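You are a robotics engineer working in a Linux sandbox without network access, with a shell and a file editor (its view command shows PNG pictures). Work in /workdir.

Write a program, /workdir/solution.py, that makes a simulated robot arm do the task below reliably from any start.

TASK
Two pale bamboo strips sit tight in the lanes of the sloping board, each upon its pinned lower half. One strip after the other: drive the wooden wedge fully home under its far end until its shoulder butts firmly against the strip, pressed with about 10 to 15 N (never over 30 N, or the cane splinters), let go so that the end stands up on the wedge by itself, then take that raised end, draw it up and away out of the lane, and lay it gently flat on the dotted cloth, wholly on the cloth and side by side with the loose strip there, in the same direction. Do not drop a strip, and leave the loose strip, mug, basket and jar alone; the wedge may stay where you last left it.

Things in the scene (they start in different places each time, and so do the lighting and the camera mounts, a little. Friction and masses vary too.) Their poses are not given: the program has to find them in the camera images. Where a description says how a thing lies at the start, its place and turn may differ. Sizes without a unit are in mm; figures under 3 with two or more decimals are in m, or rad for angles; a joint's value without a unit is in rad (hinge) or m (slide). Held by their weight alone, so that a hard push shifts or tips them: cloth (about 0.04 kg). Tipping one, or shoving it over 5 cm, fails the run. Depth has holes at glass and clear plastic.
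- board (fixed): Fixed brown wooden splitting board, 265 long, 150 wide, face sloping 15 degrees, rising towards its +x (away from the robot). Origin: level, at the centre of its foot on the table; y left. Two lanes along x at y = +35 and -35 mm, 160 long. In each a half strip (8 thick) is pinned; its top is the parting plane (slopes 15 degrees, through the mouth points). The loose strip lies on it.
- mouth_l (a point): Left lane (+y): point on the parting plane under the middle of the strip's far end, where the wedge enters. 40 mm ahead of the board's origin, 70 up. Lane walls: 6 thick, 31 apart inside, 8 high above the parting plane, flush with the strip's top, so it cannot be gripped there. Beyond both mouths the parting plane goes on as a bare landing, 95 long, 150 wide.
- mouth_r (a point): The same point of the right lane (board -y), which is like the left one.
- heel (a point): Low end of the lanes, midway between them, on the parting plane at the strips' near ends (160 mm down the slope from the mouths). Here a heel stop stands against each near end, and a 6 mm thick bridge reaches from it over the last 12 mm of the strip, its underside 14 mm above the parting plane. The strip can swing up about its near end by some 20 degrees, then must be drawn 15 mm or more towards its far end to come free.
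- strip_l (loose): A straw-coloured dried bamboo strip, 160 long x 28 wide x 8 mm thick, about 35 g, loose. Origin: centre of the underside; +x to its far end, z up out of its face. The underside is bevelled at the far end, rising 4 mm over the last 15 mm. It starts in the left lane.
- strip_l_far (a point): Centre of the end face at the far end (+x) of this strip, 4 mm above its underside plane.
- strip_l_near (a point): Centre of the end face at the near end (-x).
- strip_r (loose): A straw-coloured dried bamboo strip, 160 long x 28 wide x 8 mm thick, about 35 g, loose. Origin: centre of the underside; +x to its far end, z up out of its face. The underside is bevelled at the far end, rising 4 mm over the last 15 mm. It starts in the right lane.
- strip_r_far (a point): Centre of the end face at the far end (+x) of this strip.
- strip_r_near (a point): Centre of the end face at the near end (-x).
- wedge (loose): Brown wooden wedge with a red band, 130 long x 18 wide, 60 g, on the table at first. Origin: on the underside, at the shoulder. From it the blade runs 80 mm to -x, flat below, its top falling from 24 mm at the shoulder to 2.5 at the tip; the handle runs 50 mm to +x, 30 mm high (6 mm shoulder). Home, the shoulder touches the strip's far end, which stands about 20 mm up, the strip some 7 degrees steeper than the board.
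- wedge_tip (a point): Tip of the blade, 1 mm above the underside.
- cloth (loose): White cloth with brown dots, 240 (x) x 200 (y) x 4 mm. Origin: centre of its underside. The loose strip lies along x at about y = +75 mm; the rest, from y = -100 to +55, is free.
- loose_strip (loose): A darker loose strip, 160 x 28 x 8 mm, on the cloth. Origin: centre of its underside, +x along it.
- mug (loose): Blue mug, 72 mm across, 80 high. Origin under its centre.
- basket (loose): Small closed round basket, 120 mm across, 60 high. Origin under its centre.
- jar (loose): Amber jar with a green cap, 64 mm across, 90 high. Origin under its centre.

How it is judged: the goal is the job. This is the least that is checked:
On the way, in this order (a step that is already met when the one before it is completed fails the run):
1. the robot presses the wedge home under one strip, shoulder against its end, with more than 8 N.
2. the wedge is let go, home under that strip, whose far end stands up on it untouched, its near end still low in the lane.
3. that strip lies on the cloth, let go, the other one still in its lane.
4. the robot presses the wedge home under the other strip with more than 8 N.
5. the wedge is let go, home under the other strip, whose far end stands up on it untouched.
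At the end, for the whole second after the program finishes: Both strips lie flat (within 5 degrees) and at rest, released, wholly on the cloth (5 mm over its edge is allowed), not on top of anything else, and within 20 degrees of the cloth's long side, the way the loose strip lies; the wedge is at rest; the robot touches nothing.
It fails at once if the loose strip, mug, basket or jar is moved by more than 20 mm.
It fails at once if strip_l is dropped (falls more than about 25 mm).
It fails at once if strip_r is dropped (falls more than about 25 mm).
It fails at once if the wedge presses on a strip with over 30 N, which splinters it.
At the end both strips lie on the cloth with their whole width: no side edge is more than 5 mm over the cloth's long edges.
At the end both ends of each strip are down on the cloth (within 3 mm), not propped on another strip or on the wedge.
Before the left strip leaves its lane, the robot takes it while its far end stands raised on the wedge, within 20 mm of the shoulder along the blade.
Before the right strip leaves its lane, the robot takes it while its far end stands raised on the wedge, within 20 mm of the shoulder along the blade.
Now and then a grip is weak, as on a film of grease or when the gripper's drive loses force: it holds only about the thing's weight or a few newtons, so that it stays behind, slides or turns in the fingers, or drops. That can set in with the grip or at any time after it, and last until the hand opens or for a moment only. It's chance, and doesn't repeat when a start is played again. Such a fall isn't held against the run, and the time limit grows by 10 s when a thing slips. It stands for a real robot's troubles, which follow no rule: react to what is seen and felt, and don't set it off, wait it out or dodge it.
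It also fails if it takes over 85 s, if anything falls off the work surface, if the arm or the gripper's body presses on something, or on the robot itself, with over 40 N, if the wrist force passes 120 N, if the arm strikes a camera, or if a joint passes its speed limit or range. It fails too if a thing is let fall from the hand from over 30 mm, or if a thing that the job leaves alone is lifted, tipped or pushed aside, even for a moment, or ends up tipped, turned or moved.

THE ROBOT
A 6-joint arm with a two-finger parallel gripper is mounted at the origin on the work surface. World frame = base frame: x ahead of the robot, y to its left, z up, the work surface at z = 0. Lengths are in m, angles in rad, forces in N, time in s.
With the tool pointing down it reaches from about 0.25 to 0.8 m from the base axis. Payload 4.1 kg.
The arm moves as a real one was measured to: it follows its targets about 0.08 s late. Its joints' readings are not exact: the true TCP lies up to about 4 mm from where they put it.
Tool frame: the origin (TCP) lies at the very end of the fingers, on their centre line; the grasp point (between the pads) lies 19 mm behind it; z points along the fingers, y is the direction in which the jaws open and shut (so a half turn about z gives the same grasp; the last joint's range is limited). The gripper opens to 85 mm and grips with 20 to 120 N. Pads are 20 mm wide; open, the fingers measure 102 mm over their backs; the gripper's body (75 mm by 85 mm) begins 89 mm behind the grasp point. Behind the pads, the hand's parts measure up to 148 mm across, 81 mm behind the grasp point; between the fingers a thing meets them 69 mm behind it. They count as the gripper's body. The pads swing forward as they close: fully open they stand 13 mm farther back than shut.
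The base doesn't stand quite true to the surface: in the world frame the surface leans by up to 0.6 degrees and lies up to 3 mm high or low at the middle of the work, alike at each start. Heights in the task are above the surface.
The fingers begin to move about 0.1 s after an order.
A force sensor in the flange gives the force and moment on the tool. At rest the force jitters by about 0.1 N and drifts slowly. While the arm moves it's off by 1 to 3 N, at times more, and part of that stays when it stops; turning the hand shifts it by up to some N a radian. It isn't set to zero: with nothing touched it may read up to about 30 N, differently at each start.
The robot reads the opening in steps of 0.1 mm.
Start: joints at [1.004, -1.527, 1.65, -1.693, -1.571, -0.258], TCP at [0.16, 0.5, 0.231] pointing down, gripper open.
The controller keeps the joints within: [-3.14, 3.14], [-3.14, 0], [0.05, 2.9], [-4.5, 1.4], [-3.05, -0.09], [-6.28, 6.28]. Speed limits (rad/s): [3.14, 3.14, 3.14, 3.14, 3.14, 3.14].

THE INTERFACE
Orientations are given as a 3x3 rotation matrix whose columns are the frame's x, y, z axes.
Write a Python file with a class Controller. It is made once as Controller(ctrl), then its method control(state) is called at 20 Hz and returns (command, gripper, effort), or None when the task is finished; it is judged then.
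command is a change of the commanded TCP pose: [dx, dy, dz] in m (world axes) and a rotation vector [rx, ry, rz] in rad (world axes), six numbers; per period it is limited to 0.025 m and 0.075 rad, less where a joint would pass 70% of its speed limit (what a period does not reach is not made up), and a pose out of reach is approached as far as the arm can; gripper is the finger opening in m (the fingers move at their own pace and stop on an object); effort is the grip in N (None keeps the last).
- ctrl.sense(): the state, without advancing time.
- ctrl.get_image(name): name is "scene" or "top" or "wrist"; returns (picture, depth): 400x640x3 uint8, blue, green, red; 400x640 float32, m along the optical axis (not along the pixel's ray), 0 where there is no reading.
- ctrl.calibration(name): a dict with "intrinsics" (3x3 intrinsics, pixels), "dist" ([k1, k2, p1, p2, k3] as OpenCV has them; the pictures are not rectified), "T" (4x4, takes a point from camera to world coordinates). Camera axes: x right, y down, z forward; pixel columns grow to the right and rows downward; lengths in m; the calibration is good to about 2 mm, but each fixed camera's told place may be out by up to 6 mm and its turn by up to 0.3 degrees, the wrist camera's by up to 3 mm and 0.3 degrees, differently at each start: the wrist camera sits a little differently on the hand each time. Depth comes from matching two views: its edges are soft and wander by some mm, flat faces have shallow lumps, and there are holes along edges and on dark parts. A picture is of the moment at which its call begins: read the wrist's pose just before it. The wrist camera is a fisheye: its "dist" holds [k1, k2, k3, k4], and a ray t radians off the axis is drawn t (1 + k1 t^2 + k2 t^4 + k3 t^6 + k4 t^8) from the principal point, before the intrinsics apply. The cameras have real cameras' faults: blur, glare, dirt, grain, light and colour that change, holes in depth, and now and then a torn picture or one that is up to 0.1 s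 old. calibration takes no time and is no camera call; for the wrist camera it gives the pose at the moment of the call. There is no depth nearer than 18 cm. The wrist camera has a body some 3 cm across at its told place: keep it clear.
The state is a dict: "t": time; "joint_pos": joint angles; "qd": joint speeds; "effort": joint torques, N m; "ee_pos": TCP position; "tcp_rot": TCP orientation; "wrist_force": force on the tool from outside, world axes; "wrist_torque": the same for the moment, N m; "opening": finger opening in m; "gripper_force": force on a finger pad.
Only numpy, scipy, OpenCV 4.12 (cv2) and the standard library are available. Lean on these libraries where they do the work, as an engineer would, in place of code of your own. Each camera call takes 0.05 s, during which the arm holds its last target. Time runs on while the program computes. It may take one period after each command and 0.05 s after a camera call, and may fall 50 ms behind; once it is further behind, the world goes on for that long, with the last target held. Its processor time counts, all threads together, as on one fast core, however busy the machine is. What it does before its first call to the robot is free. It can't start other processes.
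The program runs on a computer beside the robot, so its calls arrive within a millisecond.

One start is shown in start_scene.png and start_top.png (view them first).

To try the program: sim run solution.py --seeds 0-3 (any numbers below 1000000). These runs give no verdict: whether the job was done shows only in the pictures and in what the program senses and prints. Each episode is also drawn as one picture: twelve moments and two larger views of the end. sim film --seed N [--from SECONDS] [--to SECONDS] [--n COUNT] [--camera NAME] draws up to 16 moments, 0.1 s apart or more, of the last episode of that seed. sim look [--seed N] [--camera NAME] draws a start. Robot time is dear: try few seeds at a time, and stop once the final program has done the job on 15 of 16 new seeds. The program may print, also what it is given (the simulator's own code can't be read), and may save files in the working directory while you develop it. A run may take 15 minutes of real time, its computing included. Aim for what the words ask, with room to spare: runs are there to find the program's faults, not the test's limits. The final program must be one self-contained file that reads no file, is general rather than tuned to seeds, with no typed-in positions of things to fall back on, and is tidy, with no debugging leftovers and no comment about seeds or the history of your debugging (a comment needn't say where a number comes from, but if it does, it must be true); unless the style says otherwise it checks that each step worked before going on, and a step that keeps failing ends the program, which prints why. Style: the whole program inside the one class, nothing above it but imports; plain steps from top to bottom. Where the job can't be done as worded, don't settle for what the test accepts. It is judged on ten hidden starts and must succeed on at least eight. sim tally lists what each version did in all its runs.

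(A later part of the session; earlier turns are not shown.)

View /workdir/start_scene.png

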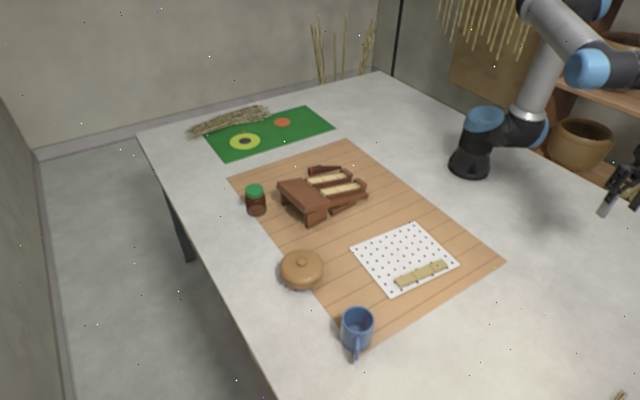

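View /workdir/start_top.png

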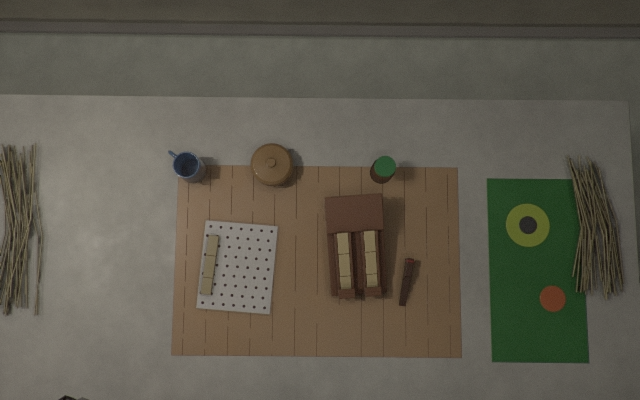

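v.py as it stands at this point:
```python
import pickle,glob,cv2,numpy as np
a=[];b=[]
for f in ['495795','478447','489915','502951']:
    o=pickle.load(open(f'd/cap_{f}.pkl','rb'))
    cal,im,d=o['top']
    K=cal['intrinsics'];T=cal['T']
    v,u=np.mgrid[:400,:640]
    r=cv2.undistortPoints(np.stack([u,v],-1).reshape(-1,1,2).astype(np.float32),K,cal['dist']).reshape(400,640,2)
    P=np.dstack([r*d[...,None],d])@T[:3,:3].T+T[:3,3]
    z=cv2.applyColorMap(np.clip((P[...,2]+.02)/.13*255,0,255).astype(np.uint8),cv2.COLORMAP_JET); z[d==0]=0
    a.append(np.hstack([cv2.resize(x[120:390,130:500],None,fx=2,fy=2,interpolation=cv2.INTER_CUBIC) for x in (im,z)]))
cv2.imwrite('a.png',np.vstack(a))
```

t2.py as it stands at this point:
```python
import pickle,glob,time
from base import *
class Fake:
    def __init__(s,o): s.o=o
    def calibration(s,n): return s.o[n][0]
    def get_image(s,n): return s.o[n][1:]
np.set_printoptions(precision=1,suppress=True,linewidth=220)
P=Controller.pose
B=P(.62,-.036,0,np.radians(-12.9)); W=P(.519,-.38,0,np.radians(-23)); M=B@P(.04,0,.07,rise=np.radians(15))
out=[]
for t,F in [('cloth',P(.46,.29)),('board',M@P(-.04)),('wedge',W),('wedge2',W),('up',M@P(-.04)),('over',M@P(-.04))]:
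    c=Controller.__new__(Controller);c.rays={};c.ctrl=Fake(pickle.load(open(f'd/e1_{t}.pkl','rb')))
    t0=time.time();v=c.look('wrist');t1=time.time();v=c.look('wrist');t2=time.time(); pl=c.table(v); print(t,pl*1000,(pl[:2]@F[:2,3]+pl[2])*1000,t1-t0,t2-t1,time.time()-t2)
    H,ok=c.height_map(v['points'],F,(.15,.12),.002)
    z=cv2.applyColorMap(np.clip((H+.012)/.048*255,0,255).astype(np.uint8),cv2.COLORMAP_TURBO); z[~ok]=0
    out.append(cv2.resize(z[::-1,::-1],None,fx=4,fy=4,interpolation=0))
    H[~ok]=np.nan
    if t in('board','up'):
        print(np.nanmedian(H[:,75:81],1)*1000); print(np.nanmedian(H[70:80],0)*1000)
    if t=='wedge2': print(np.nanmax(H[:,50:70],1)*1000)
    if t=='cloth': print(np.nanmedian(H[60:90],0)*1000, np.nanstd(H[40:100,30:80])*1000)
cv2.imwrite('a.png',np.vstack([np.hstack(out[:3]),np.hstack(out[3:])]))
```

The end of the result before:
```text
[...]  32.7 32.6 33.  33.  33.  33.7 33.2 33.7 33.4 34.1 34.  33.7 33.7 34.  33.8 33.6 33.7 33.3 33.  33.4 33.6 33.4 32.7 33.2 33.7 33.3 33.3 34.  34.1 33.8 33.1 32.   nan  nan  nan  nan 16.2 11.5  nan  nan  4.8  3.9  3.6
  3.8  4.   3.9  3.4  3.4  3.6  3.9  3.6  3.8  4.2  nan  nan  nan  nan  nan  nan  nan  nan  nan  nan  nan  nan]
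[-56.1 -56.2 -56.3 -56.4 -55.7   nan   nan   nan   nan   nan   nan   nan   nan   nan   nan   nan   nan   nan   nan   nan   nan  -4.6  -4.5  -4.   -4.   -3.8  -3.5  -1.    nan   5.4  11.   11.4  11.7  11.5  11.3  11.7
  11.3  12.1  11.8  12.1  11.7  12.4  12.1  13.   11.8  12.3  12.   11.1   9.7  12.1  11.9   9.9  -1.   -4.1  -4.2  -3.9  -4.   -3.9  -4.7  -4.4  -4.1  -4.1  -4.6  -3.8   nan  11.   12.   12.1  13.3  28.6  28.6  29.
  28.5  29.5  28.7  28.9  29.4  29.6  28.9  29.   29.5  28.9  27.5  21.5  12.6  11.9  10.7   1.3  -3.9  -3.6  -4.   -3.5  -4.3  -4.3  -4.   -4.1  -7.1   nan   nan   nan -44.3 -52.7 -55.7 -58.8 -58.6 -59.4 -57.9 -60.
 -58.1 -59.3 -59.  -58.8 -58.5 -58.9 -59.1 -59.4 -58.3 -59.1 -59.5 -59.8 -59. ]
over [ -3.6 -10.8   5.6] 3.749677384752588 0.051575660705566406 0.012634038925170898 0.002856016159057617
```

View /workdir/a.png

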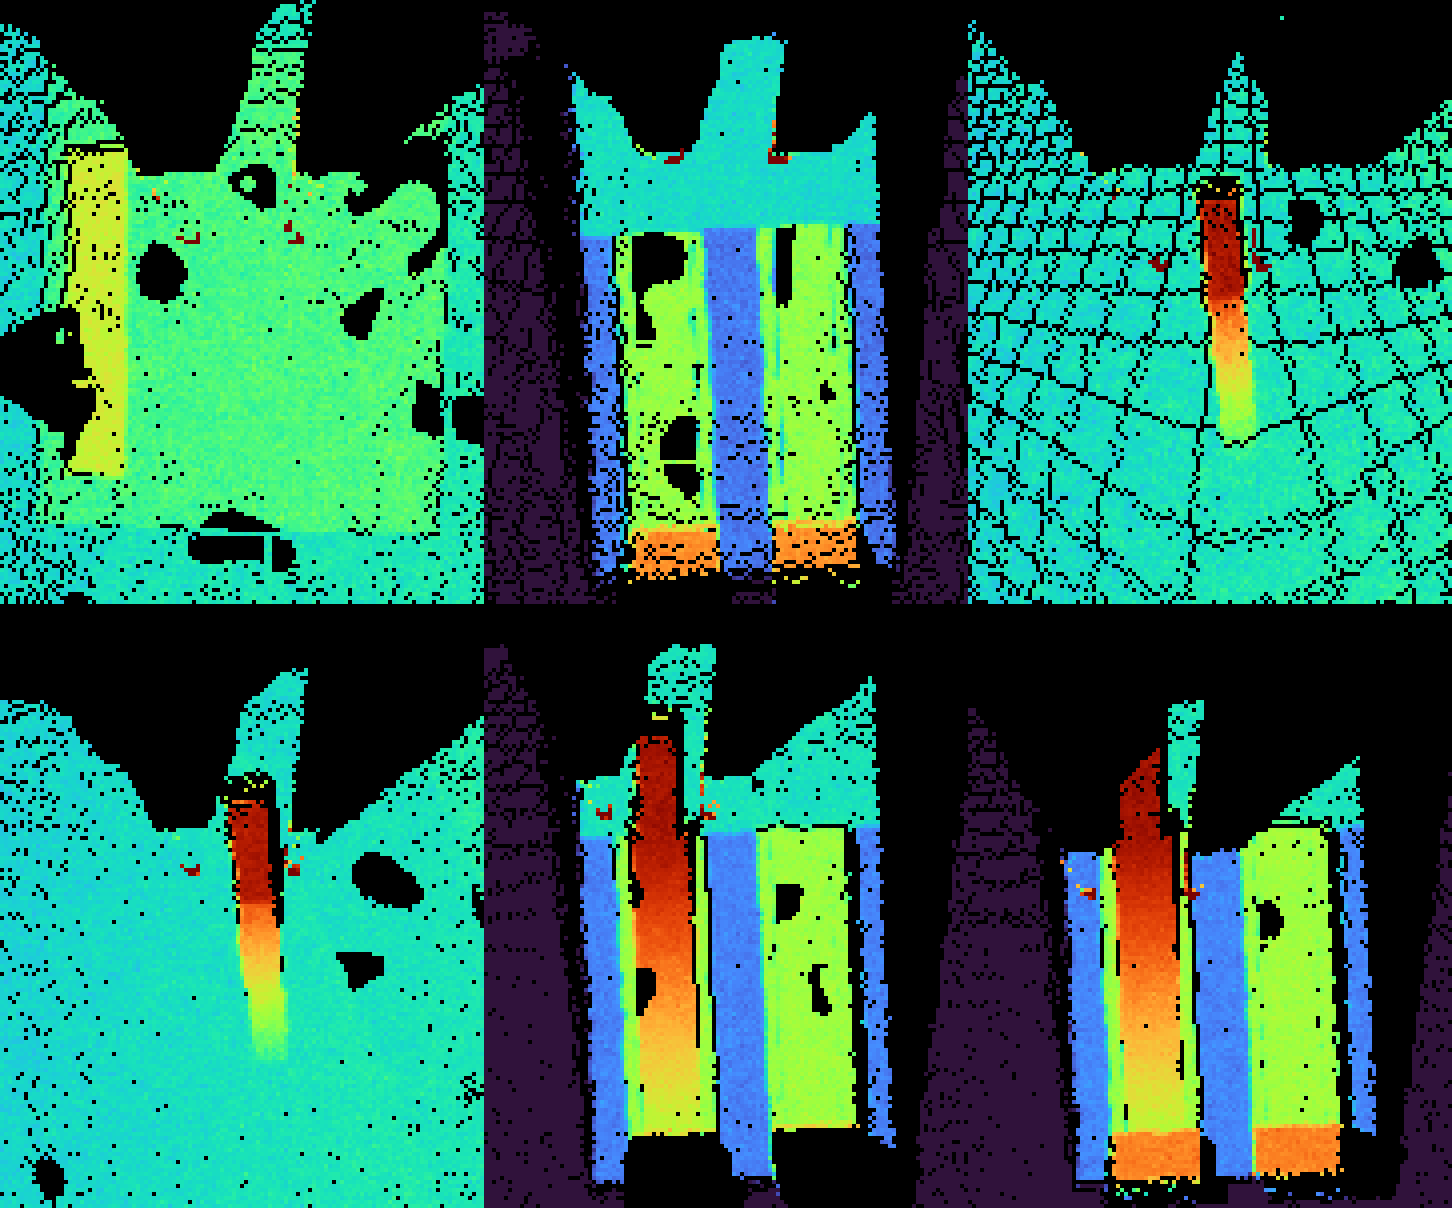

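```bash
cd /workdir; cat > solution.py <<'E'
import cv2
import numpy as np
from scipy import ndimage
from scipy.optimize import least_squares
from scipy.sparse.csgraph import connected_components
from scipy.spatial.distance import cdist
from scipy.spatial.transform import Rotation
from scipy.special import expit


class Controller:
    """Wedges two bamboo strips out of their lanes and lays them on the cloth.

    The job is a generator that yields once per control period. Poses are 4x4
    matrices. The hand's frame lies at the fingertips with z up along the fingers
    and the wrist camera on its -x side, above whatever is held. The board's frame
    lies on the parting plane between the mouths, with x up the slope.
    """

    class Setback(Exception):
        """A step did not work."""

    DT = 0.05
    TRIES = 4
    UP = np.array([0.0, 0.0, 1.0])

    SLOPE = np.radians(15)
    LANE_Y = 0.035
    LANE_LENGTH = 0.160
    BLADE = 0.080
    HOME_X = -0.002                 # the shoulder's place on the board when home
    RAISED = np.radians(7.9)        # a strip's angle to the board on the wedge
    SWUNG = np.radians(15)          # its angle while it is drawn over the handle
    PRESS = 11.5                    # N, on top of the wedge's sliding friction
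    ROW_PITCH = 0.053               # between neighbouring strips on the cloth

    OPEN = 0.044
    OPEN_SETBACK = 0.002            # the fingertips stand back by this at OPEN
    WEDGE_GRIP = (0.021, 0.0, 0.006)

    # Boxes, as (low corner, high corner) in the frame of their thing.
    STRIP = ((-0.080, -0.014, 0.0), (0.080, 0.014, 0.008))
    CLOTH = ((-0.120, -0.100, 0.0), (0.120, 0.100, 0.004))
    HANDLE = ((0.0, -0.009, 0.0), (0.050, 0.009, 0.030))
    WEDGE = ((-0.080, -0.009, 0.0), (0.050, 0.009, 0.030))
    OVER_LANE = ((-0.160, -0.020, 0.0), (0.0, 0.020, 0.035))
    BOARD = (((-0.185, -0.076, -0.100), (0.096, 0.076, -0.008)),
             ((0.0, -0.076, -0.100), (0.096, 0.076, 0.0)),
             ((-0.160, 0.013, -0.010), (0.0, 0.057, 0.008)),
             ((-0.160, -0.057, -0.010), (0.0, -0.013, 0.008)),
             ((-0.173, 0.013, -0.010), (-0.148, 0.057, 0.020)),
             ((-0.173, -0.057, -0.010), (-0.148, -0.013, 0.020)))

    def __init__(self, ctrl):
        cv2.setNumThreads(1)
        self.ctrl = ctrl
        self.state = None
        self.tool = np.diag([-1.0, 1.0, -1.0, 1.0])    # the TCP in the hand's frame
        self.target = self.sent = None
        self.opening, self.effort = self.OPEN, 60
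        self.holding = False
        self.rays = {}
        self.table = self.board = self.cloth = self.wedge = self.strip = None
        self.solids = []            # (pose, box) of everything known to lie still
        self.wedged_lane = None     # the lane whose strip has the blade under it
        self.strip_disturbed = False
        self.height_known = self.centre_known = False
        self.steps = self.job()

    def control(self, state):
        self.state = state
        if self.target is None:
            self.target = self.sent = self.hand()
        try:
            next(self.steps)
        except StopIteration:
            return None
        except self.Setback as why:
            print(f"Stopped: {why}")
            return None
        old, new = self.sent @ self.tool, self.target @ self.tool
        self.sent = self.target
        turn = Rotation.from_matrix(new[:3, :3] @ old[:3, :3].T).as_rotvec()
        return np.r_[new[:3, 3] - old[:3, 3], turn], self.opening, self.effort

    # ---------------------------------------------------------------- the job

    def job(self):
        yield from self.attempt(self.survey)
        rows = yield from self.attempt(self.measure_cloth)
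        yield from self.attempt(self.measure_board)
        # The lane farther from the cloth goes first, so no strip crosses an empty lane.
        side = np.sign(self.local(self.board, self.cloth[:3, 3])[1])
        for y, row in zip((-side * self.LANE_Y, side * self.LANE_Y), rows):
            lane = self.board @ self.pose(y=y)
            yield from self.attempt(self.raise_strip, lane)
            yield from self.attempt(self.move_strip, lane, row)
        print("Both strips lie on the cloth.")

    def attempt(self, step, *args):
        """Runs a step; after a setback, empties the hand and starts the step again."""
        for _ in range(self.TRIES):
            try:
                return (yield from step(*args))
            except self.Setback as why:
                reason = f"{step.__name__}: {why}"
                print(f"{self.state['t']:.1f} s, {reason}")
            yield from self.wait(3)
            if self.holding:
                yield from self.put_down()
            if self.opening == 0:
                yield from self.let_go()
        raise self.Setback(f"{reason} ({self.TRIES} tries)")

    def survey(self):
        """Finds the board and the cloth roughly, from the top camera."""
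        view = self.look("top")
        self.board = self.spot_board(view)
        self.cloth = self.spot_cloth(view)
        yield

    def measure_cloth(self):
        """Measures the cloth from close by and returns the two places for the strips."""
        yield from self.travel(self.level(self.cloth, 0.14) @ self.pose(x=0.07))
        points = self.look("wrist")["cloud"]
        fits = [self.fit_relief(points, self.cloth @ self.pose(yaw=yaw), self.cloth_relief,
                                ((-0.145, -0.125, -0.015), (0.145, 0.125, 0.025)))
                for yaw in (0, np.pi)]
        cloth, share = max(fits, key=lambda fit: fit[1])
        loose, loose_share = self.fit_relief(
            points, cloth @ self.pose(y=0.075, z=0.004), self.strip_relief,
            ((-0.105, -0.040, -0.002), (0.105, 0.022, 0.015)))
        if min(share, loose_share) < 0.7:
            self.cloth = self.spot_cloth(self.look("top"))
            raise self.Setback("the cloth with its loose strip is not where it seemed to be")
        self.cloth = self.outward(cloth)
        self.solids += [(cloth, self.CLOTH), (loose, self.STRIP)]
        y = self.local(self.cloth, loose[:3, 3])[1]
        return [self.cloth @ self.pose(y=y - np.sign(y) * k * self.ROW_PITCH, z=0.004)
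                for k in (1, 2)]

    def measure_board(self):
        """Measures the board from close by, and looks out for the wedge from there."""
        yield from self.travel(self.level(self.board, 0.15) @ self.pose(x=0.04))
        view = self.look("wrist")
        board, share = self.fit_relief(view["cloud"], self.board, self.board_relief,
                                       ((-0.166, -0.068, -0.025), (0.060, 0.068, 0.035)))
        if share < 0.7:
            self.board = self.spot_board(self.look("top"))
            raise self.Setback("the board is not where it seemed to be")
        self.board = board
        self.solids += [(board, box) for box in self.BOARD]
        self.wedge = self.spot_wedge(view)

    def raise_strip(self, lane):
        """Leaves the wedge home under the lane's strip, with the strip's end up on it."""
        yield from self.take_wedge()
        if self.wedged_lane is None:
            yield from self.carry_wedge(lane)
            yield from self.enter_wedge(lane)
        yield from self.press_wedge(lane)
        yield from self.let_go()
        self.strip = self.strip_in(lane, self.RAISED)
        self.strip_disturbed = False
        yield from self.move(lane @ self.pose(x=0.005, z=0.055))
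        if not self.strip_is_at(self.strip):
            raise self.Setback("the strip's end does not stand up on the wedge")

    def take_wedge(self):
        self.wedge = yield from self.search(self.spot_wedge, self.wedge, "wedge")
        if self.wedge[2, 2] < 0.8:
            raise self.Setback("the wedge has fallen over")
        if self.wedged_lane is not None:
            x, y, z = self.local(self.wedged_lane, self.world(self.wedge, (-self.BLADE, 0, 0)))
            if x > -0.005 or abs(y) > 0.012 or z > 0.006:
                self.wedged_lane = None
        grip = self.wedge @ self.pose(*self.WEDGE_GRIP)
        yield from self.move(grip @ self.pose(z=0.032), settle=0)
        yield from self.move(grip, speed=0.1, guard=10, settle=2)
        if not self.height_known:
            yield from self.calibrate_height()
            yield from self.move(grip, settle=0)
        yield from self.grasp(0.018, 60)

    def carry_wedge(self, lane):
        """Brings the wedge over the landing, nose down, its tip just short of the mouth."""
        start = self.target
        ready = self.wedge_hand(lane, 0.007, 0.004, np.radians(1.2))
        x, y, z = self.local(self.board, self.wedge[:3, 3])
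        if abs(z) < 0.004 and abs(y) < 0.07 and self.wedge[:3, 0] @ self.board[:3, 0] > 0.99:
            # It lies on the parting plane: back out along it and cross the landing.
            track = self.board @ self.pose(y=y)
            yield from self.move(self.wedge_hand(track, x - self.BLADE, 0.004), settle=0)
            yield from self.move(self.wedge_hand(track, 0.008, 0.004), speed=0.2, guard=8)
            self.check_wedge_held()
        else:
            yield from self.move(self.pose(z=0.02) @ start)
            self.check_wedge_held()
            over = self.wedge_hand(lane, -0.04, 0.022)
            top = self.level(start, over[2, 3] + 0.015) @ self.pose(rise=self.SLOPE / 2)
            try:
                yield from self.move(top)
                self.calibrate_centre(self.check_wedge_held())
                yield from self.move(over, guard=8)
                self.check_wedge_held()
            except self.Setback:
                if self.holding:
                    yield from self.move(self.pose(z=0.015) @ self.target, settle=0)
                    yield from self.move(self.level(start, top[2, 3]))
                raise
            yield from self.move(ready @ self.pose(z=0.012), guard=8, settle=0)
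        yield from self.move(ready, speed=0.2, guard=8)
        self.check_wedge_held()

    def enter_wedge(self, lane):
        """Sets the tip on the landing and slides it in under the strip's bevel."""
        if not (yield from self.feel(-lane[:3, 2], 0.009, 0.007, 1.2)):
            raise self.Setback("the wedge's tip did not meet the landing")
        yield from self.wait(2)
        if (yield from self.feel(-lane[:3, 0], 0.015, 0.018, 7)):
            yield from self.move(self.target @ self.pose(x=0.005))
            raise self.Setback("the wedge's tip caught at the mouth")
        self.wedged_lane = lane

    def press_wedge(self, lane):
        """Drives the wedge in until the shoulder butts, presses it, and eases off."""
        inward = -lane[:3, 0]
        tip_z = self.local(lane, self.world(self.held_wedge(), (-self.BLADE, 0, 0)))[2]
        if self.short_of_home(lane) < 0.004:
            yield from self.move(self.target @ self.pose(x=0.003))
        else:
            near = self.wedge_hand(lane, self.HOME_X + 0.005 - self.BLADE, tip_z, np.radians(0.6))
            yield from self.move(near, speed=0.06, guard=8, settle=2)
        sliding = yield from self.steady_force()
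        force, firm = 0.0, 0
        for _ in range(80):
            self.shift(inward * np.clip(0.00008 * (self.PRESS - force), -0.0004, 0.0004))
            yield
            force = (sliding - self.state["wrist_force"]) @ inward
            firm = firm + 1 if abs(force - self.PRESS) < 1 else 0
            if firm == 6 or self.short_of_home(lane) < -0.006:
                break
        short = self.short_of_home(lane)
        for _ in range(20):
            if (sliding - self.state["wrist_force"]) @ inward < 5:
                break
            self.shift(-inward * 0.0003)
            yield
        self.wedge = self.held_wedge()
        if firm < 6:
            raise self.Setback("the wedge slid in the fingers under the press")
        if short > 0.004:
            raise self.Setback("the wedge stuck short of home")

    def move_strip(self, lane, row):
        """Takes the strip from wherever it is and lays it in its row on the cloth."""
        if self.strip_disturbed:
            self.strip = yield from self.search(self.spot_strip, self.strip, "strip")
        if not self.lies_in(row):
            grip = yield from self.take_strip()
            yield from self.free_strip(lane, grip)
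            yield from self.carry_strip(row, grip)
            yield from self.lay_strip(row, grip)
        self.solids.append((self.strip, self.STRIP))
        self.wedged_lane = None

    def take_strip(self):
        """Grips the strip by its edges; returns the hand's pose in the strip's frame."""
        grip = self.pose(x=0.066, z=-0.0005, rise=-self.RAISED)
        if self.strip_disturbed:
            grip = self.free_grip(self.look("wrist"))
        self.strip_disturbed = True
        yield from self.move(self.strip @ grip @ self.pose(z=0.016), settle=0)
        yield from self.move(self.strip @ grip, speed=0.06, guard=10, settle=1)
        yield from self.grasp(0.028, 40)
        return grip

    def free_strip(self, lane, grip):
        """Swings the strip up, draws it from under the bridge and lifts it clear."""
        x, y, z = self.local(lane, self.world(self.strip, (-0.08, 0, 0)))
        if -0.175 < x < -0.135 and abs(y) < 0.01 and abs(z) < 0.006:
            drawn = self.strip_in(lane @ self.pose(x=0.026, z=0.001), self.SWUNG)
            swung = self.strip_in(lane @ self.pose(x=x + self.LANE_LENGTH + 0.002), self.SWUNG)
            yield from self.move(swung @ grip, speed=0.07, guard=12, settle=0)
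            yield from self.move(drawn @ grip, speed=0.08, guard=12, settle=0)
        yield from self.move(self.pose(z=0.026) @ self.target, speed=0.1, guard=8)
        self.check_strip_held(grip)

    def carry_strip(self, row, grip):
        """Carries the strip low, checking that it does not trail over the cloth's edge."""
        ends = self.world(self.strip, [(-0.08, 0, 0), (0.08, 0, 0)])
        side = np.sign(self.local(self.board, row[:3, 3])[1])
        off_board = 0.105 - min(side * self.local(self.board, ends)[:, 1])
        to_cloth = min(-side * self.local(self.cloth, ends)[:, 1]) - 0.125
        if off_board > 0 and min(self.local(self.board, ends)[:, 2]) < 0.018:
            yield from self.move(self.level(self.strip, 0.13) @ grip, settle=0)
        if max(off_board, to_cloth) > 0:
            across = side * max(off_board, to_cloth) * self.board[:3, 1]
            yield from self.move(self.pose(*across) @ self.target, guard=8)
            self.check_strip_held(grip)
        yield from self.move(row @ self.pose(z=0.022) @ grip, guard=10)
        self.check_strip_held(grip)

    def lay_strip(self, row, grip):
        """Lowers the strip, its free end first, until the cloth is felt; then lets go."""
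        tipped = row @ self.pose(x=grip[0, 3], z=0.006, rise=0.015) @ self.pose(x=-grip[0, 3])
        yield from self.move(tipped @ grip, speed=0.06, guard=10, settle=2)
        if not (yield from self.feel(-self.UP, 0.011, 0.008, 2)):
            raise self.Setback("the strip did not meet the cloth")
        self.shift(0.0005 * self.UP)
        yield from self.let_go(0.038)
        self.strip = row
        yield from self.move(self.pose(z=0.06) @ self.target)
        if not self.strip_is_at(row):
            raise self.Setback("the strip does not lie flat in its place")

    # ------------------------------------------------- gripping and recovering

    def grasp(self, width, effort):
        self.opening, self.effort = 0, effort
        yield from self.wait(5)
        for _ in range(15):
            before = self.state["opening"]
            yield
            if abs(self.state["opening"] - before) < 0.0003:
                break
        if not width - 0.008 < self.state["opening"] < width + 0.003:
            raise self.Setback(f"the fingers shut to {self.state['opening'] * 1000:.0f} mm")
        self.holding = True

    def let_go(self, opening=OPEN):
        self.opening, self.holding = opening, False
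        for _ in range(20):
            yield
            if self.state["opening"] > opening - 0.002:
                return
        raise self.Setback("the fingers do not open")

    def check_wedge_held(self):
        self.wedge = self.held_wedge()
        return self.check_held(self.wedge, (-0.075, 0, 0.004), (-0.030, 0, 0.016))

    def check_strip_held(self, grip):
        self.strip = self.hand() @ np.linalg.inv(grip)
        return self.check_held(self.strip, (-0.072, 0, 0.008), (-0.020, 0, 0.008))

    def check_held(self, pose, start, end):
        """Fails if the camera twice sees past a line on the held thing's top face."""
        for _ in range(2):
            view = self.look("wrist")
            beyond = self.depth_beyond(view, self.world(pose, np.linspace(start, end, 20)))
            if np.mean(beyond > 0.005) < 0.2:
                return view
        raise self.Setback("the load has slid or turned in the fingers")

    def put_down(self):
        """Lowers the load onto whatever is below; one that hangs is laid over its low end."""
        end = self.spot_hanging_end(self.look("wrist"))
        here = self.target[:3, 3]
        line = np.linspace(here, self.world(self.target, (-0.1, 0, -0.015)) if end is None else end)
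        fall = max(self.clearance(line).min() - 0.008, 0)
        self.effort = 20
        try:
            yield from self.move(self.pose(z=-fall) @ self.target, speed=0.12, guard=8)
            if end is not None:
                yield from self.lay_over(end - fall * self.UP)
            yield from self.feel(-self.UP, 0.05, 0.015, 4)
        except self.Setback as why:
            print(f"{self.state['t']:.1f} s, put_down: {why}")

    def lay_over(self, end):
        """Swings the hand down about the load's low end, giving way if that end jams."""
        rest = yield from self.steady_force()
        away = self.level(self.target, 0)[:3, 0]
        for _ in range(80):
            arm = self.target[:3, 3] - end
            angle = np.arctan2(arm[2], arm @ away)
            if angle < 0.05 or self.clearance(self.target[None, :3, 3])[0] < 0.012:
                return
            push = np.linalg.norm(self.state["wrist_force"] - rest)
            if push > 10 and angle < 0.6:
                return
            along = np.sin(angle) * away - np.cos(angle) * self.UP
            self.shift(0.003 * along + (push > 8) * 0.001 * arm / np.linalg.norm(arm))
            yield

    def search(self, spot, guess, name):
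        """Finds a loose thing with the wrist camera and measures it from straight above."""
        self.opening = self.OPEN
        lookouts = [self.level(self.board, 0.17) @ self.pose(x, y)
                    for x in (0.08, -0.08) for y in (-0.2, 0, 0.2)]
        lookouts.sort(key=lambda pose: np.linalg.norm(pose[:3, 3] - self.target[:3, 3]))
        for _ in range(10):
            if guess is not None:
                yield from self.travel(self.above(guess))
            elif lookouts:
                yield from self.travel(lookouts.pop(0))
            else:
                break
            found = spot(self.look("wrist"))
            if found is None:
                found = spot(self.look("wrist"))
            if found is not None and guess is not None:
                change = np.linalg.inv(guess) @ found
                if np.linalg.norm(change[:3, 3]) < 0.025 and change[0, 0] > 0.9:
                    return found
            guess = found
        raise self.Setback(f"the {name} is nowhere to be seen")

    def free_grip(self, view):
        """The grip nearest a stray strip's middle that leaves room for both fingers."""
        x, y, z = self.local(self.strip, view["cloud"]).T
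        beside = (abs(y) > 0.018) & (abs(y) < 0.033) & (z > 0.002) & (z < 0.06)
        for along in (0, 0.02, 0.04, 0.066, -0.02, -0.04, -0.066):
            if np.sum(beside & (abs(x - along) < 0.014)) < 15:
                return self.pose(x=along, z=0.0015)
        raise self.Setback("there is no room for the fingers beside the strip")

    def calibrate_height(self):
        """Touches the table beside the wedge to learn how high the camera sits on the hand."""
        if not (yield from self.feel(-self.UP, 0.016, 0.009, 2)):
            raise self.Setback("the fingers did not meet the table")
        error = self.height(self.hand()[:3, 3]) + self.OPEN_SETBACK
        if abs(error) > 0.006:
            raise self.Setback("the fingers met something above the table")
        self.move_origin(self.pose(z=-error))
        self.height_known = True

    def calibrate_centre(self, view):
        """Learns where the camera sees the jaws' middle, from the held blade's two edges."""
        if self.centre_known:
            return
        step, half_width = 0.00025, 36
        x, y = np.meshgrid(np.linspace(-0.072, -0.012, 30), np.arange(-60, 61) * step)
        top = np.dstack([x, y, self.blade_top(x)])
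        shade = self.sample(view, self.world(self.held_wedge(), top))
        edge = np.median(np.gradient(shade, axis=0), axis=1)
        edge = ndimage.gaussian_filter1d(edge, 2)
        pair = np.maximum(-edge[:-2 * half_width], 0) * np.maximum(edge[2 * half_width:], 0)
        if 0 < pair.argmax() < len(pair) - 1:
            self.move_origin(self.pose(y=y[pair.argmax() + half_width, 0]))
            self.centre_known = True

    def move_origin(self, change):
        """Corrects where the hand's frame lies on the tool, without moving the arm."""
        self.tool = np.linalg.inv(change) @ self.tool
        self.target, self.sent = self.target @ change, self.sent @ change

    # ----------------------------------------------------------------- moving

    def wait(self, periods):
        for _ in range(periods):
            yield

    def shift(self, step):
        self.target = self.pose(*step) @ self.target

    def steady_force(self):
        readings = [self.state["wrist_force"]]
        for _ in range(2):
            yield
            readings.append(self.state["wrist_force"])
        return np.mean(readings, axis=0)

    def travel(self, goal):
        """Moves the empty hand; on a long way it stays above everything on the table."""
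        safe = 0.135
        if np.linalg.norm(goal[:2, 3] - self.target[:2, 3]) < 0.06:
            safe = min(goal[2, 3], safe)
        if self.target[2, 3] < safe - 0.005:
            yield from self.move(self.pose(z=safe - self.target[2, 3]) @ self.target, settle=0)
        if goal[2, 3] < safe - 0.005:
            yield from self.move(self.pose(z=safe - goal[2, 3]) @ goal, speed=0.5, settle=0)
        yield from self.move(goal, speed=0.5)
        if not np.allclose(self.hand(), self.target, atol=0.004):
            yield from self.wait(4)
            self.target = self.sent = self.hand()    # the arm does not make up lost steps

    def move(self, goal, speed=0.35, guard=25, settle=4):
        """Moves smoothly in a line; fails on a force above guard, or if the load is lost."""
        start, rest = self.coordinates(self.target), self.state["wrist_force"]
        way = self.coordinates(goal) - start
        length, turn = np.linalg.norm(way[:3]), np.linalg.norm(way[3:])
        swing = np.arctan2(goal[1, 3], goal[0, 3]) - np.arctan2(start[1], start[0])
        cruise = max(length / min(speed, 0.48), turn / 1.45, abs(way[3] - swing) / 2.0)
        periods = int(max(np.pi / 2 * cruise, np.sqrt(3.3 * length), np.sqrt(turn)) / self.DT) + 1
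        for k in range(1, periods + settle + 1):
            share = (1 - np.cos(np.pi * min(k / periods, 1))) / 2
            self.target = self.pose(*(start + share * way))
            yield
            if self.holding and self.state["opening"] < 0.007:
                self.holding = False
                raise self.Setback("the load has slipped out of the fingers")
            if np.linalg.norm(self.state["wrist_force"] - rest) > guard:
                self.target = self.pose(*(-0.001 * way[:3] / max(length, 0.001))) @ self.hand()
                yield
                raise self.Setback("the hand met something on its way")

    def feel(self, direction, length, speed, force):
        """Creeps along a direction; returns whether something pushed back with that force."""
        rest = yield from self.steady_force()
        for _ in range(round(length / (speed * self.DT))):
            self.shift(direction * speed * self.DT)
            yield
            if (rest - self.state["wrist_force"]) @ direction > force:
                return True
        return False

    # ----------------------------------------------------------------- seeing

    def look(self, name):
        """Takes a picture, turns its depth into world points and fits the table's plane."""
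        calibration = self.ctrl.calibration(name)
        picture, depth = self.ctrl.get_image(name)
        matrix, dist, pose = (np.array(calibration[key]) for key in ("intrinsics", "dist", "T"))
        lens = cv2.fisheye if name == "wrist" else cv2
        if name not in self.rays:
            pixels = np.indices(depth.shape, np.float32)[::-1].transpose(1, 2, 0)
            flat = lens.undistortPoints(pixels.reshape(-1, 1, 2).copy(), matrix, dist)
            rays = np.dstack([flat.reshape(pixels.shape), np.ones_like(depth)])
            in_field = np.linalg.norm(pixels - matrix[:2, 2], axis=2) < 1.25 * matrix[0, 0]
            self.rays[name] = rays, in_field
        rays, in_field = self.rays[name]
        valid = in_field & (depth > 0)
        cloud = self.world(pose, rays[valid] * depth[valid][:, None])
        low = cloud[::29][abs(cloud[::29, 2]) < 0.025]
        if len(low) < 100:
            raise self.Setback(f"the {name} camera does not see the table")
        terms = np.c_[low[:, :2], np.ones(len(low))]
        self.table = least_squares(lambda plane: terms @ plane - low[:, 2],
                                   [0, 0, np.median(low[:, 2])], loss="cauchy", f_scale=0.001).x
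        return dict(picture=picture, depth=depth, valid=valid, cloud=cloud,
                    lens=lens, matrix=matrix, dist=dist, pose=pose)

    def project(self, view, points):
        """The (row, column) at which each world point is drawn."""
        seen = self.local(view["pose"], points).reshape(-1, 1, 3)
        pixels = view["lens"].projectPoints(seen, np.zeros(3), np.zeros(3),
                                            view["matrix"], view["dist"])[0]
        return pixels.reshape(-1, 2).T[::-1].reshape(2, *points.shape[:-1])

    def sample(self, view, points):
        grey = cv2.cvtColor(view["picture"], cv2.COLOR_BGR2GRAY)
        return ndimage.map_coordinates(grey, self.project(view, points), float, order=1)

    def depth_beyond(self, view, points):
        """How far past each point the camera sees; NaN where it has no reading."""
        depth = ndimage.map_coordinates(view["depth"], self.project(view, points), order=0)
        return np.where(depth > 0, depth - self.local(view["pose"], points)[:, 2], np.nan)

    def strip_is_at(self, pose):
        top = np.mgrid[-0.07:0.07:29j, -0.007:0.007:3j, 0.008:0.008:1j].reshape(3, -1).T
        for _ in range(2):
            beyond = self.depth_beyond(self.look("wrist"), self.world(pose, top))
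            beyond = beyond[np.isfinite(beyond)]
            if len(beyond) > 10 and np.mean(abs(beyond) < 0.003) > 0.8:
                return True
        return False

    def spot_board(self, view):
        """Matches the board's ramp against a height map of the arm's reach."""
        cell, cloud = 0.008, view["cloud"]
        bins = np.arange(0.1, 1.0, cell), np.arange(-0.8, 0.8, cell)
        count = np.histogram2d(*cloud[:, :2].T, bins)[0]
        total = np.histogram2d(*cloud[:, :2].T, bins, weights=self.height(cloud).clip(0, 0.11))[0]
        nearest = ndimage.distance_transform_edt(count == 0, False, False, True)
        heights = np.float32(total / np.maximum(count, 1))[tuple(nearest)]
        grid = np.dstack([*np.mgrid[-22:23, -22:23] * cell, np.zeros((45, 45))])
        matches = []
        for yaw in np.radians(np.arange(-60, 61, 4)):
            x, y, _ = self.local(self.pose(yaw=yaw), grid).transpose(2, 0, 1)
            ramp = (0.07 + (x - 0.04) * np.tan(self.SLOPE)) * self.plateau(x, y, 0.132, 0.075, 0.003)
            scores = cv2.matchTemplate(heights, np.float32(ramp), cv2.TM_CCORR)
            _, score, _, (column, row) = cv2.minMaxLoc(scores)
            matches.append((score / np.sum(ramp ** 2), bins[0][row + 22], bins[1][column + 22], yaw))
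        score, x, y, yaw = max(matches)
        if score < 0.7:
            raise self.Setback("the board is not in sight")
        foot = self.pose(x + cell / 2, y + cell / 2, yaw=yaw)
        return foot @ self.pose(x=0.04, z=0.07, rise=self.SLOPE)

    def spot_cloth(self, view):
        """Finds the cloth as the largest field of evenly spaced dark dots."""
        grey = np.log(cv2.cvtColor(view["picture"], cv2.COLOR_BGR2GRAY) + np.float32(10))
        xx, xy, yy = (ndimage.gaussian_filter(grey, 1.4, order) for order in ((0, 2), (1, 1), (2, 0)))
        pit = (xx + yy) / 2 - np.hypot((xx - yy) / 2, xy)
        rays = self.rays["top"][0][(pit == cv2.dilate(pit, np.ones((7, 7)))) & (pit > 0.025)]
        rays, eye = rays @ view["pose"][:3, :3].T, view["pose"][:3, 3]
        dots = (eye - rays * eye[2] / rays[:, 2:])[:, :2]
        dots = dots[np.hypot(*dots.T) < 0.9]
        spaced = abs(cdist(dots, dots) - 0.028) < 0.006
        even = spaced.sum(axis=1) >= 2
        count, labels = connected_components(spaced[even][:, even])
        for label in np.argsort(-np.bincount(labels, minlength=count)):
            field = np.float32(dots[even][labels == label])
            centre, (a, b), angle = cv2.minAreaRect(field)
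            if len(field) >= 25 and 0.12 < min(a, b) and max(a, b) < 0.26:
                return self.outward(self.pose(*centre, yaw=np.radians(angle + 90 * (b > a))))
        raise self.Setback("the cloth is not in sight")

    def spot_wedge(self, view):
        hidden = None
        if self.wedged_lane is not None:
            hidden = self.box_distance(self.local(self.wedged_lane, view["cloud"]), self.OVER_LANE)
        fits = []
        for points, frame in self.long_things(view, hidden, 0.035, 0.15):
            on_board = self.height(points).min() > 0.025
            support = self.board if on_board else self.table_pose()
            starts = []
            for sign in (1, -1):
                x, y, _ = sign * frame[:3, 0] @ support[:3, :3]
                flat = support @ self.pose(yaw=np.arctan2(y, x))
                along, across, up = self.local(flat, points).T
                butt = np.percentile(along, 99)
                handle = along > butt - 0.045
                top = flat @ self.pose(butt - 0.05, np.mean(np.percentile(across[handle], (3, 97))),
                                       np.percentile(up[handle], 85))
                starts.append(top @ self.pose(z=-0.030))
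                if hidden is not None and on_board:
                    break
                starts += [top @ self.pose(z=-0.009, roll=roll) @ self.pose(z=-0.015)
                           for roll in (-np.pi / 2, np.pi / 2)]
            fits.append(self.fit_solid(points, starts, self.wedge_distance))
        return self.best(fits)

    def spot_strip(self, view):
        hidden = self.wedge_distance(self.local(self.wedge, view["cloud"]))
        fits = [self.fit_solid(points, [frame @ self.pose(z=-0.008)],
                               lambda p: self.box_distance(p, self.STRIP))
                for points, frame in self.long_things(view, hidden, 0.10, 0.19)]
        return self.best(fits)

    def spot_hanging_end(self, view):
        """The free end of a load that has turned down between the fingers, if there is one."""
        near = self.local(self.hand(), view["cloud"])
        reach = np.linalg.norm(near, axis=1)
        chosen = (abs(near[:, 1]) < 0.008) & (reach > 0.04) & (reach < 0.165)
        chosen[chosen] = self.clearance(view["cloud"][chosen]) > 0.004
        if chosen.sum() < 30:
            return None
        return np.median(view["cloud"][chosen & (reach >= np.percentile(reach[chosen], 92))], axis=0)

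    def long_things(self, view, hidden, shortest, longest):
        """Yields the points and a rough top frame of each slim thing that is not yet known."""
        cloud = view["cloud"]
        new = (self.height(cloud) > 0.004) & (self.local(self.hand(), cloud)[:, 2] < -0.012)
        if hidden is not None:
            new &= hidden > 0.004
        new[new] = self.clearance(cloud[new]) > 0.004
        mask = np.zeros(view["valid"].shape, np.uint8)
        mask[view["valid"]] = new
        mask = cv2.morphologyEx(mask, cv2.MORPH_OPEN, np.ones((3, 3)))
        labels = (cv2.connectedComponents(cv2.dilate(mask, np.ones((5, 5))))[1] * mask)[view["valid"]]
        for label in np.flatnonzero(np.bincount(labels)[1:] > 60) + 1:
            points = cloud[labels == label]
            points = points[::len(points) // 600 + 1]
            along, _, normal = np.linalg.svd(points - points.mean(axis=0), full_matrices=False)[2]
            along, normal = along * np.sign(along[0]), normal * np.sign(normal[2])
            frame = np.eye(4)
            frame[:3, :3] = np.c_[along, np.cross(normal, along), normal]
            low, high = np.percentile(self.local(frame, points), (1, 99), axis=0)
            frame[:3, 3] = frame[:3, :3] @ (low + high) / 2
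            if shortest < (high - low)[0] < longest and (high - low)[1] < 0.048:
                yield points, frame

    def fit_solid(self, points, starts, distance):
        """Fits a solid's surface to points; returns its pose, and which points lie on it."""
        def misfit(change, start):
            gaps = distance(self.local(start @ self.pose(*change), points))
            return np.r_[gaps, 0.02 * change]

        starts.sort(key=lambda start: np.minimum(abs(misfit(np.zeros(6), start)), 0.01).sum())
        fits = [(least_squares(misfit, np.zeros(6), args=(start,), loss="soft_l1", f_scale=0.001,
                               x_scale=[0.01] * 3 + [0.2] * 3, max_nfev=12), start)
                for start in starts[:2]]
        fit, start = min(fits, key=lambda pair: pair[0].cost)
        return start @ self.pose(*fit.x), abs(fit.fun[:-6]) < 0.0025

    @staticmethod
    def best(fits):
        good = [(pose, on.sum()) for pose, on in fits if on.mean() > 0.7]
        return max(good, key=lambda fit: fit[1])[0] if good else None

    def fit_relief(self, cloud, pose, relief, box):
        """Fits a height model to the points in a box; returns its pose and the share that fits."""
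        def misfit(change, points, blur):
            x, y, z = self.local(self.pose(*change), points).T
            return z - relief(x, y, blur)

        cloud = cloud[self.box_distance(self.local(pose, cloud), box) < 0.03]
        for blur, count in ((0.006, 800), (0.0025, 1200), (0.0008, 3000)):
            points = self.local(pose, cloud)
            points = points[self.box_distance(points, box) < 0]
            if len(points) < 300:
                return pose, 0.0
            points = np.random.default_rng(0).permutation(points)[:count]
            fit = least_squares(misfit, np.zeros(6), args=(points, blur), loss="soft_l1",
                                f_scale=blur, x_scale=[0.01] * 3 + [0.1] * 3, max_nfev=8)
            pose = pose @ self.pose(*fit.x)
        return pose, np.mean(abs(fit.fun) < 0.002)

    # --------------------------------------------------------------- geometry

    @staticmethod
    def plateau(x, y, half_x, half_y, blur):
        return expit((half_x - abs(x)) / blur) * expit((half_y - abs(y)) / blur)

    def strip_relief(self, x, y, blur):
        return 0.008 * self.plateau(x, y, 0.080, 0.014, blur)

    def cloth_relief(self, x, y, blur):
        return 0.004 * self.plateau(x, y, 0.12, 0.10, blur) + self.strip_relief(x, y - 0.075, blur)

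    def board_relief(self, x, y, blur):
        lanes = expit((0.0215 - abs(abs(y) - self.LANE_Y)) / blur)
        below_mouths, bridge = expit(-x / blur), expit((-0.148 - x) / blur)
        return below_mouths * (0.016 * lanes - 0.008) + 0.012 * lanes * bridge

    def blade_top(self, x):
        return 0.024 + x * 0.0215 / self.BLADE

    @staticmethod
    def box_distance(points, box):
        x, y, z = np.maximum(box[0] - points, points - box[1]).T
        return np.maximum(np.maximum(x, y), z)

    def wedge_distance(self, points):
        blade = np.maximum(self.box_distance(points, self.WEDGE),
                           points[:, 2] - self.blade_top(points[:, 0]))
        return np.minimum(blade, self.box_distance(points, self.HANDLE))

    def height(self, points):
        return points[..., 2] - points[..., :2] @ self.table[:2] - self.table[2]

    def table_pose(self):
        return self.pose(z=self.table[2], rise=self.table[0], roll=self.table[1])

    def clearance(self, points):
        """Each point's distance from the table and from the things known to lie still."""
        gaps = [self.box_distance(self.local(pose, points), box) for pose, box in self.solids]
        return np.min([self.height(points)] + gaps, axis=0)

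    def strip_in(self, lane, angle):
        """A strip's pose when it is swung up by an angle about its near end."""
        return lane @ self.pose(x=-self.LANE_LENGTH, rise=angle) @ self.pose(x=self.LANE_LENGTH / 2)

    def lies_in(self, row):
        ends = self.local(row, self.world(self.strip, [(-0.08, 0, 0), (0.08, 0, 0)]))
        return np.all(abs(ends) < (0.105, 0.008, 0.002)) and self.strip[:3, 2] @ row[:3, 2] > 0.998

    def wedge_hand(self, lane, x, z, nose_down=0.0):
        """The hand's pose that puts the held wedge's tip at (x, z) of a lane."""
        return (lane @ self.pose(x=x, z=z, rise=nose_down)
                @ self.pose(x=self.BLADE) @ self.pose(*self.WEDGE_GRIP))

    def held_wedge(self):
        return self.hand() @ np.linalg.inv(self.pose(*self.WEDGE_GRIP))

    def short_of_home(self, lane):
        return self.local(lane, self.held_wedge()[:3, 3])[0] - self.HOME_X

    def above(self, thing):
        """The hand's pose from which the wrist camera sees the whole of a wedge or strip."""
        x, y, z, yaw, rise, _ = self.coordinates(thing)
        return self.pose(x, y, z, yaw, np.clip(rise, -0.3, 0.3)) @ self.pose(x=0.06, z=0.085)

    def hand(self):
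        tcp = np.eye(4)
        tcp[:3, :3], tcp[:3, 3] = self.state["tcp_rot"], self.state["ee_pos"]
        return tcp @ np.linalg.inv(self.tool)

    def level(self, pose, z):
        x, y, _, yaw, _, _ = self.coordinates(pose)
        return self.pose(x, y, z, yaw)

    def outward(self, pose):
        """The pose or its half turn, whichever has x pointing away from the robot."""
        return pose if pose[0, 0] > 0 else pose @ self.pose(yaw=np.pi)

    @staticmethod
    def pose(x=0.0, y=0.0, z=0.0, yaw=0.0, rise=0.0, roll=0.0):
        pose = np.eye(4)
        pose[:3, :3] = Rotation.from_euler("ZYX", [yaw, -rise, roll]).as_matrix()
        pose[:3, 3] = x, y, z
        return pose

    @staticmethod
    def coordinates(pose):
        """The inverse of pose(), with the yaw in the span that the last joint can turn through."""
        yaw, pitch, roll = Rotation.from_matrix(pose[:3, :3]).as_euler("ZYX")
        return np.r_[pose[:3, 3], yaw - 2 * np.pi * (yaw > 2.0), -pitch, roll]

    @staticmethod
    def world(pose, points):
        return np.asarray(points) @ pose[:3, :3].T + pose[:3, 3]

    @staticmethod
    def local(pose, points):
        return (np.asarray(points) - pose[:3, 3]) @ pose[:3, :3]
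E
sed -i 's/ndimage.distance_transform_edt(count == 0, False, False, True)/ndimage.distance_transform_edt(count == 0, return_distances=False,\n                                                 return_indices=True)/' solution.py
cat > t3.py <<'E'
import pickle,time
from solution import *
np.set_printoptions(precision=4,suppress=True,linewidth=200)
class Fake:
    def __init__(s,o): s.o=o
    def calibration(s,n): return s.o[n][0]
    def get_image(s,n): return s.o[n][1:]
def tm(f,*a):
    t=time.process_time();r=f(*a);print('   ',f.__name__,round(time.process_time()-t,3));return r
def load(c,f): o=pickle.load(open(f,'rb'));c.ctrl=Fake(o);c.state=o['st']
def run(g):
    try:
        while 1: next(g)
    except StopIteration as e: return e.value
if __name__=='__main__':
  for f in ['478447','489915','502951','495795']:
    c=Controller(None);load(c,f'd/cap_{f}.pkl')
    v=tm(c.look,'top');c.board=tm(c.spot_board,v);c.cloth=tm(c.spot_cloth,v)
    print(c.coordinates(c.board),c.coordinates(c.cloth))
  c.travel=lambda g:iter(())
  load(c,'d/e1_cloth.pkl');r=tm(run,c.measure_cloth());print(c.coordinates(c.cloth),c.coordinates(np.linalg.inv(c.cloth)@c.solids[1][0]))
  load(c,'d/e1_board.pkl');tm(run,c.measure_board());print(c.coordinates(c.board),c.wedge is not None and c.coordinates(c.wedge))
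  for t in ['wedge','wedge2']:
    load(c,f'd/e1_{t}.pkl');print(c.coordinates(tm(c.spot_wedge,tm(c.look,'wrist'))),c.table)
  load(c,'d/e1_up.pkl');c.wedged_lane=L=c.board@c.pose(y=.035);c.wedge=c.spot_wedge(c.look('wrist'));print(c.coordinates(np.linalg.inv(L)@c.wedge))
  S=c.strip_in(L,c.RAISED);print(c.strip_is_at(S),c.coordinates(np.linalg.inv(S)@c.spot_strip(c.look('wrist'))))
E
OMP_NUM_THREADS=1 python3 t3.py
```

```text
    look 0.08
    spot_board 0.041
    spot_cloth 0.017
[0.6471 0.0203 0.07   0.2094 0.2618 0.    ] [ 0.4588  0.3294  0.     -0.1221 -0.      0.    ]
    look 0.068
    spot_board 0.027
    spot_cloth 0.016
[ 0.6156 -0.1216  0.07   -0.1396  0.2618  0.    ] [ 0.4774  0.1731  0.     -0.1427 -0.      0.    ]
    look 0.064
    spot_board 0.033
    spot_cloth 0.015
[ 0.5999 -0.1612  0.07    0.0698  0.2618  0.    ] [ 0.5847  0.1673  0.     -0.1082 -0.      0.    ]
    look 0.057
    spot_board 0.026
    spot_cloth 0.016
[ 0.6631 -0.0443  0.07   -0.2094  0.2618 -0.    ] [ 0.4692  0.2953  0.     -0.0402 -0.      0.    ]
    run 0.124
[ 0.4652  0.2872  0.0034 -0.0058 -0.0007 -0.0056] [-0.0107  0.0747  0.0041  0.0049  0.0021  0.0081]
    run 0.075
[ 0.6545 -0.0458  0.0721 -0.1731  0.2604 -0.009 ] [ 0.5242 -0.3881  0.0052 -0.3106  0.0001  0.0099]
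    look 0.006
    spot_wedge 0.037
[ 0.5177 -0.3875  0.0033 -0.3053 -0.001   0.0411] [-0.0033 -0.0102  0.0016]
    look 0.006
    spot_wedge 0.02
[ 0.5179 -0.3875  0.003  -0.319  -0.0027  0.0037] [-0.0043 -0.0106  0.0018]
[ 0.0056  0.0003  0.0004 -0.0345 -0.0019 -0.0087]
True [ 0.0169  0.0009  0.0004 -0.0078  0.0012 -0.016 ]
```

```bash
cd /workdir; python3 - <<'E'
s=open('solution.py').read()
s=s.replace("""            fits.append(self.fit_solid(points, starts, self.wedge_distance))
        return self.best(fits)
""","""            pose, on = self.fit_solid(points, starts, self.wedge_distance)
            x, y, z, yaw, rise, roll = self.coordinates(np.linalg.inv(support) @ pose)
            if abs(z) < 0.003 and abs(rise) < 0.05 and abs(roll) < 0.15:
                pose = support @ self.pose(x, y, yaw=yaw)
            along, _, up = self.local(pose, points).T
            if hidden is not None and np.any(up > 0.026):
                # With the blade hidden, only the handle's end tells how far in it is.
                pose = pose @ self.pose(x=np.percentile(along[up > 0.026], 99) - 0.049)
            fits.append((pose, on))
        return self.best(fits)
""")
open('solution.py','w').write(s)
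E
OMP_NUM_THREADS=1 python3 t3.py | tail -5
cat > logger.py <<'E'

import pickle,os
np.set_printoptions(precision=1,suppress=True,linewidth=200)
Base=Controller
class Controller(Base):
    def __init__(s,ctrl):
        super().__init__(ctrl); s.log=[]; s.views=[]; s.phase=''
        s.key=int(abs(ctrl.calibration('top')['T'][0][3])*1e6); print('key',s.key)
        class W:
            def calibration(w,n): w.c=ctrl.calibration(n); return w.c
            def get_image(w,n):
                r=ctrl.get_image(n); s.views.append({'st':s.state,n:(w.c,)+tuple(r),'phase':s.phase,'mem':{k:(list(v) if k=='solids' else v) for k,v in s.__dict__.items() if k in('board','cloth','wedge','strip','solids','wedged_lane','tool','target')}}); return r
            def sense(w): return ctrl.sense()
        s.ctrl=W()
    def control(s,st):
        r=None
        try: r=super().control(st)
        finally:
            s.log.append((st,s.phase,s.target,s.tool,s.holding))
            if r is None or 84<st['t']<84.06: pickle.dump(dict(log=s.log,views=s.views,board=s.board),open(f'/workdir/d/run_{s.key}.pkl','wb'))
        return r
    def rel(s,a,b):
        c=s.coordinates(np.linalg.inv(a)@b); return np.r_[c[:3]*1000,np.degrees(c[3:])]
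def wrap(n):
    def f(s,*a):
        old=s.phase; s.phase=n; i=len(s.log)
        r=yield from getattr(Base,n)(s,*a)
        F=np.array([l[0]['wrist_force'] for l in s.log[i:]]); x=''
        if n in('press_wedge','enter_wedge'): x=s.rel(a[0],s.held_wedge())
        if n=='carry_wedge': x=s.tool[:3,3]*1000
        if n=='take_wedge': x=s.rel(s.board,s.wedge)
        print(f"  {s.state['t']:.1f} {n} dF {np.linalg.norm(F-F[0],axis=1).max():.1f} op {s.state['opening']*1000:.1f} gf {s.state['gripper_force']:.0f}",x)
        s.phase=old
        return r
    f.__name__=n
    setattr(Controller,n,f)
for n in 'measure_cloth measure_board take_wedge carry_wedge enter_wedge press_wedge take_strip free_strip carry_strip lay_strip put_down'.split(): wrap(n)
E
cat solution.py logger.py > dev.py; sim run dev.py --seeds 0-1
```

```text
    look 0.005
    spot_wedge 0.016
[ 0.5179 -0.3875  0.0036 -0.319  -0.0008 -0.0114] [-0.0043 -0.0106  0.0018]
[-0.0008  0.0005  0.     -0.0345 -0.      0.    ]
True [ 0.0139  0.0009  0.0004 -0.0073  0.0015 -0.0164]
seed 0: ran (47.18 s, 0.18 s of it while the program computed)
  peaks (forces smoothed over 0.04 s; joint_speed as a share of its limit): {'wrist_N': 14.41, 'joint_speed': 0.63}
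  printed:
    key 495795
      2.4 measure_cloth dF 9.1 op 44.0 gf 0 
      4.0 measure_board dF 2.7 op 44.0 gf 0 
      8.9 take_wedge dF 12.0 op 14.4 gf 61 [ -90.1 -360.   -49.4   -8.6  -14.9   -2.4]
      12.9 carry_wedge dF 8.3 op 14.4 gf 61 [ 0.  -0.5 -1.4]
      14.7 enter_wedge dF 3.5 op 14.4 gf 61 [73.4 -0.   1.7  0.   1.2 -0. ]
      18.2 press_wedge dF 12.9 op 14.4 gf 61 [-1.6 -0.1  1.5  0.   0.8 -0. ]
      20.4 take_strip dF 7.8 op 24.8 gf 41 
      21.9 free_strip dF 7.8 op 24.8 gf 40 
      24.6 carry_strip dF 3.8 op 24.8 gf 40 
      26.8 lay_strip dF 7.5 op 38.0 gf 0 
      30.5 take_wedge dF 10.4 op 14.6 gf 60 [ -1.  -37.4   0.   -0.2  -0.    0. ]
      32.4 carry_wedge dF 7.7 op 14.6 gf 60 [ 0.  -0.5 -1.4]
      34.3 enter_wedge dF 3.5 op 14.6 gf 60 [73.3 -0.   1.  -0.   1.2 -0. ]
      37.6 press_wedge dF 12.5 op 14.6 gf 60 [ 0.2 -0.1  0.8 -0.   0.7 -0. ]
      39.7 take_strip dF 7.8 op 24.8 gf 41 
      41.3 free_strip dF 7.4 op 24.8 gf 41 
      43.5 carry_strip dF 3.9 op 24.8 gf 40 
      45.8 lay_strip dF 7.0 op 38.0 gf 0 
    Both strips lie on the cloth.
seed 1: ran (55.57 s, 0.07 s of it while the program computed)
  peaks (forces smoothed over 0.04 s; joint_speed as a share of its limit): {'wrist_N': 21.89, 'joint_speed': 0.62}
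  printed:
    key 478447
      2.3 measure_cloth dF 6.2 op 44.0 gf 0 
      3.7 measure_board dF 2.2 op 44.0 gf 0 
      8.4 take_wedge dF 21.9 op 14.5 gf 61 [-256.5 -204.2   -2.6  -15.4  -14.5   -4.1]
      12.3 carry_wedge dF 8.9 op 14.5 gf 60 [ 0.   2.5 -0.5]
      14.1 enter_wedge dF 2.9 op 14.5 gf 61 [73.3 -0.1  1.7  0.   1.2 -0. ]
      17.4 press_wedge dF 12.3 op 14.5 gf 61 [-0.1 -0.1  1.4  0.   0.7 -0. ]
      19.6 take_strip dF 7.5 op 24.8 gf 41 
      21.1 free_strip dF 6.9 op 24.8 gf 40 
      23.5 carry_strip dF 3.8 op 24.8 gf 40 
      25.6 lay_strip dF 5.8 op 38.0 gf 0 
      29.2 take_wedge dF 13.6 op 14.6 gf 60 [ -1.7 -36.3   0.   -0.5  -0.   -0. ]
      31.2 carry_wedge dF 6.9 op 14.6 gf 60 [ 0.   2.5 -0.5]
      33.1 enter_wedge dF 3.5 op 14.6 gf 60 [73.3 -0.   1.   0.   1.2 -0. ]
      36.4 press_wedge dF 13.1 op 14.6 gf 60 [-0.8 -0.1  0.8  0.   0.8 -0. ]
      38.5 take_strip dF 7.9 op 24.8 gf 41 
    40.1 s, move_strip: the load has slid or turned in the fingers
      41.8 put_down dF 21.6 op 24.2 gf 53 
    45.4 s, move_strip: the fingers shut to 0 mm
      48.6 take_strip dF 11.4 op 24.7 gf 40 
      49.9 free_strip dF 9.3 op 24.7 gf 39 
      51.9 carry_strip dF 3.1 op 24.7 gf 39 
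      54.2 lay_strip dF 16.2 op 38.0 gf 0 
    Both strips lie on the cloth.
seed 0 drawn, picture: /workdir/pics/film_7_0.png
seed 1 drawn, picture: /workdir/pics/film_7_1.png
2 run
```

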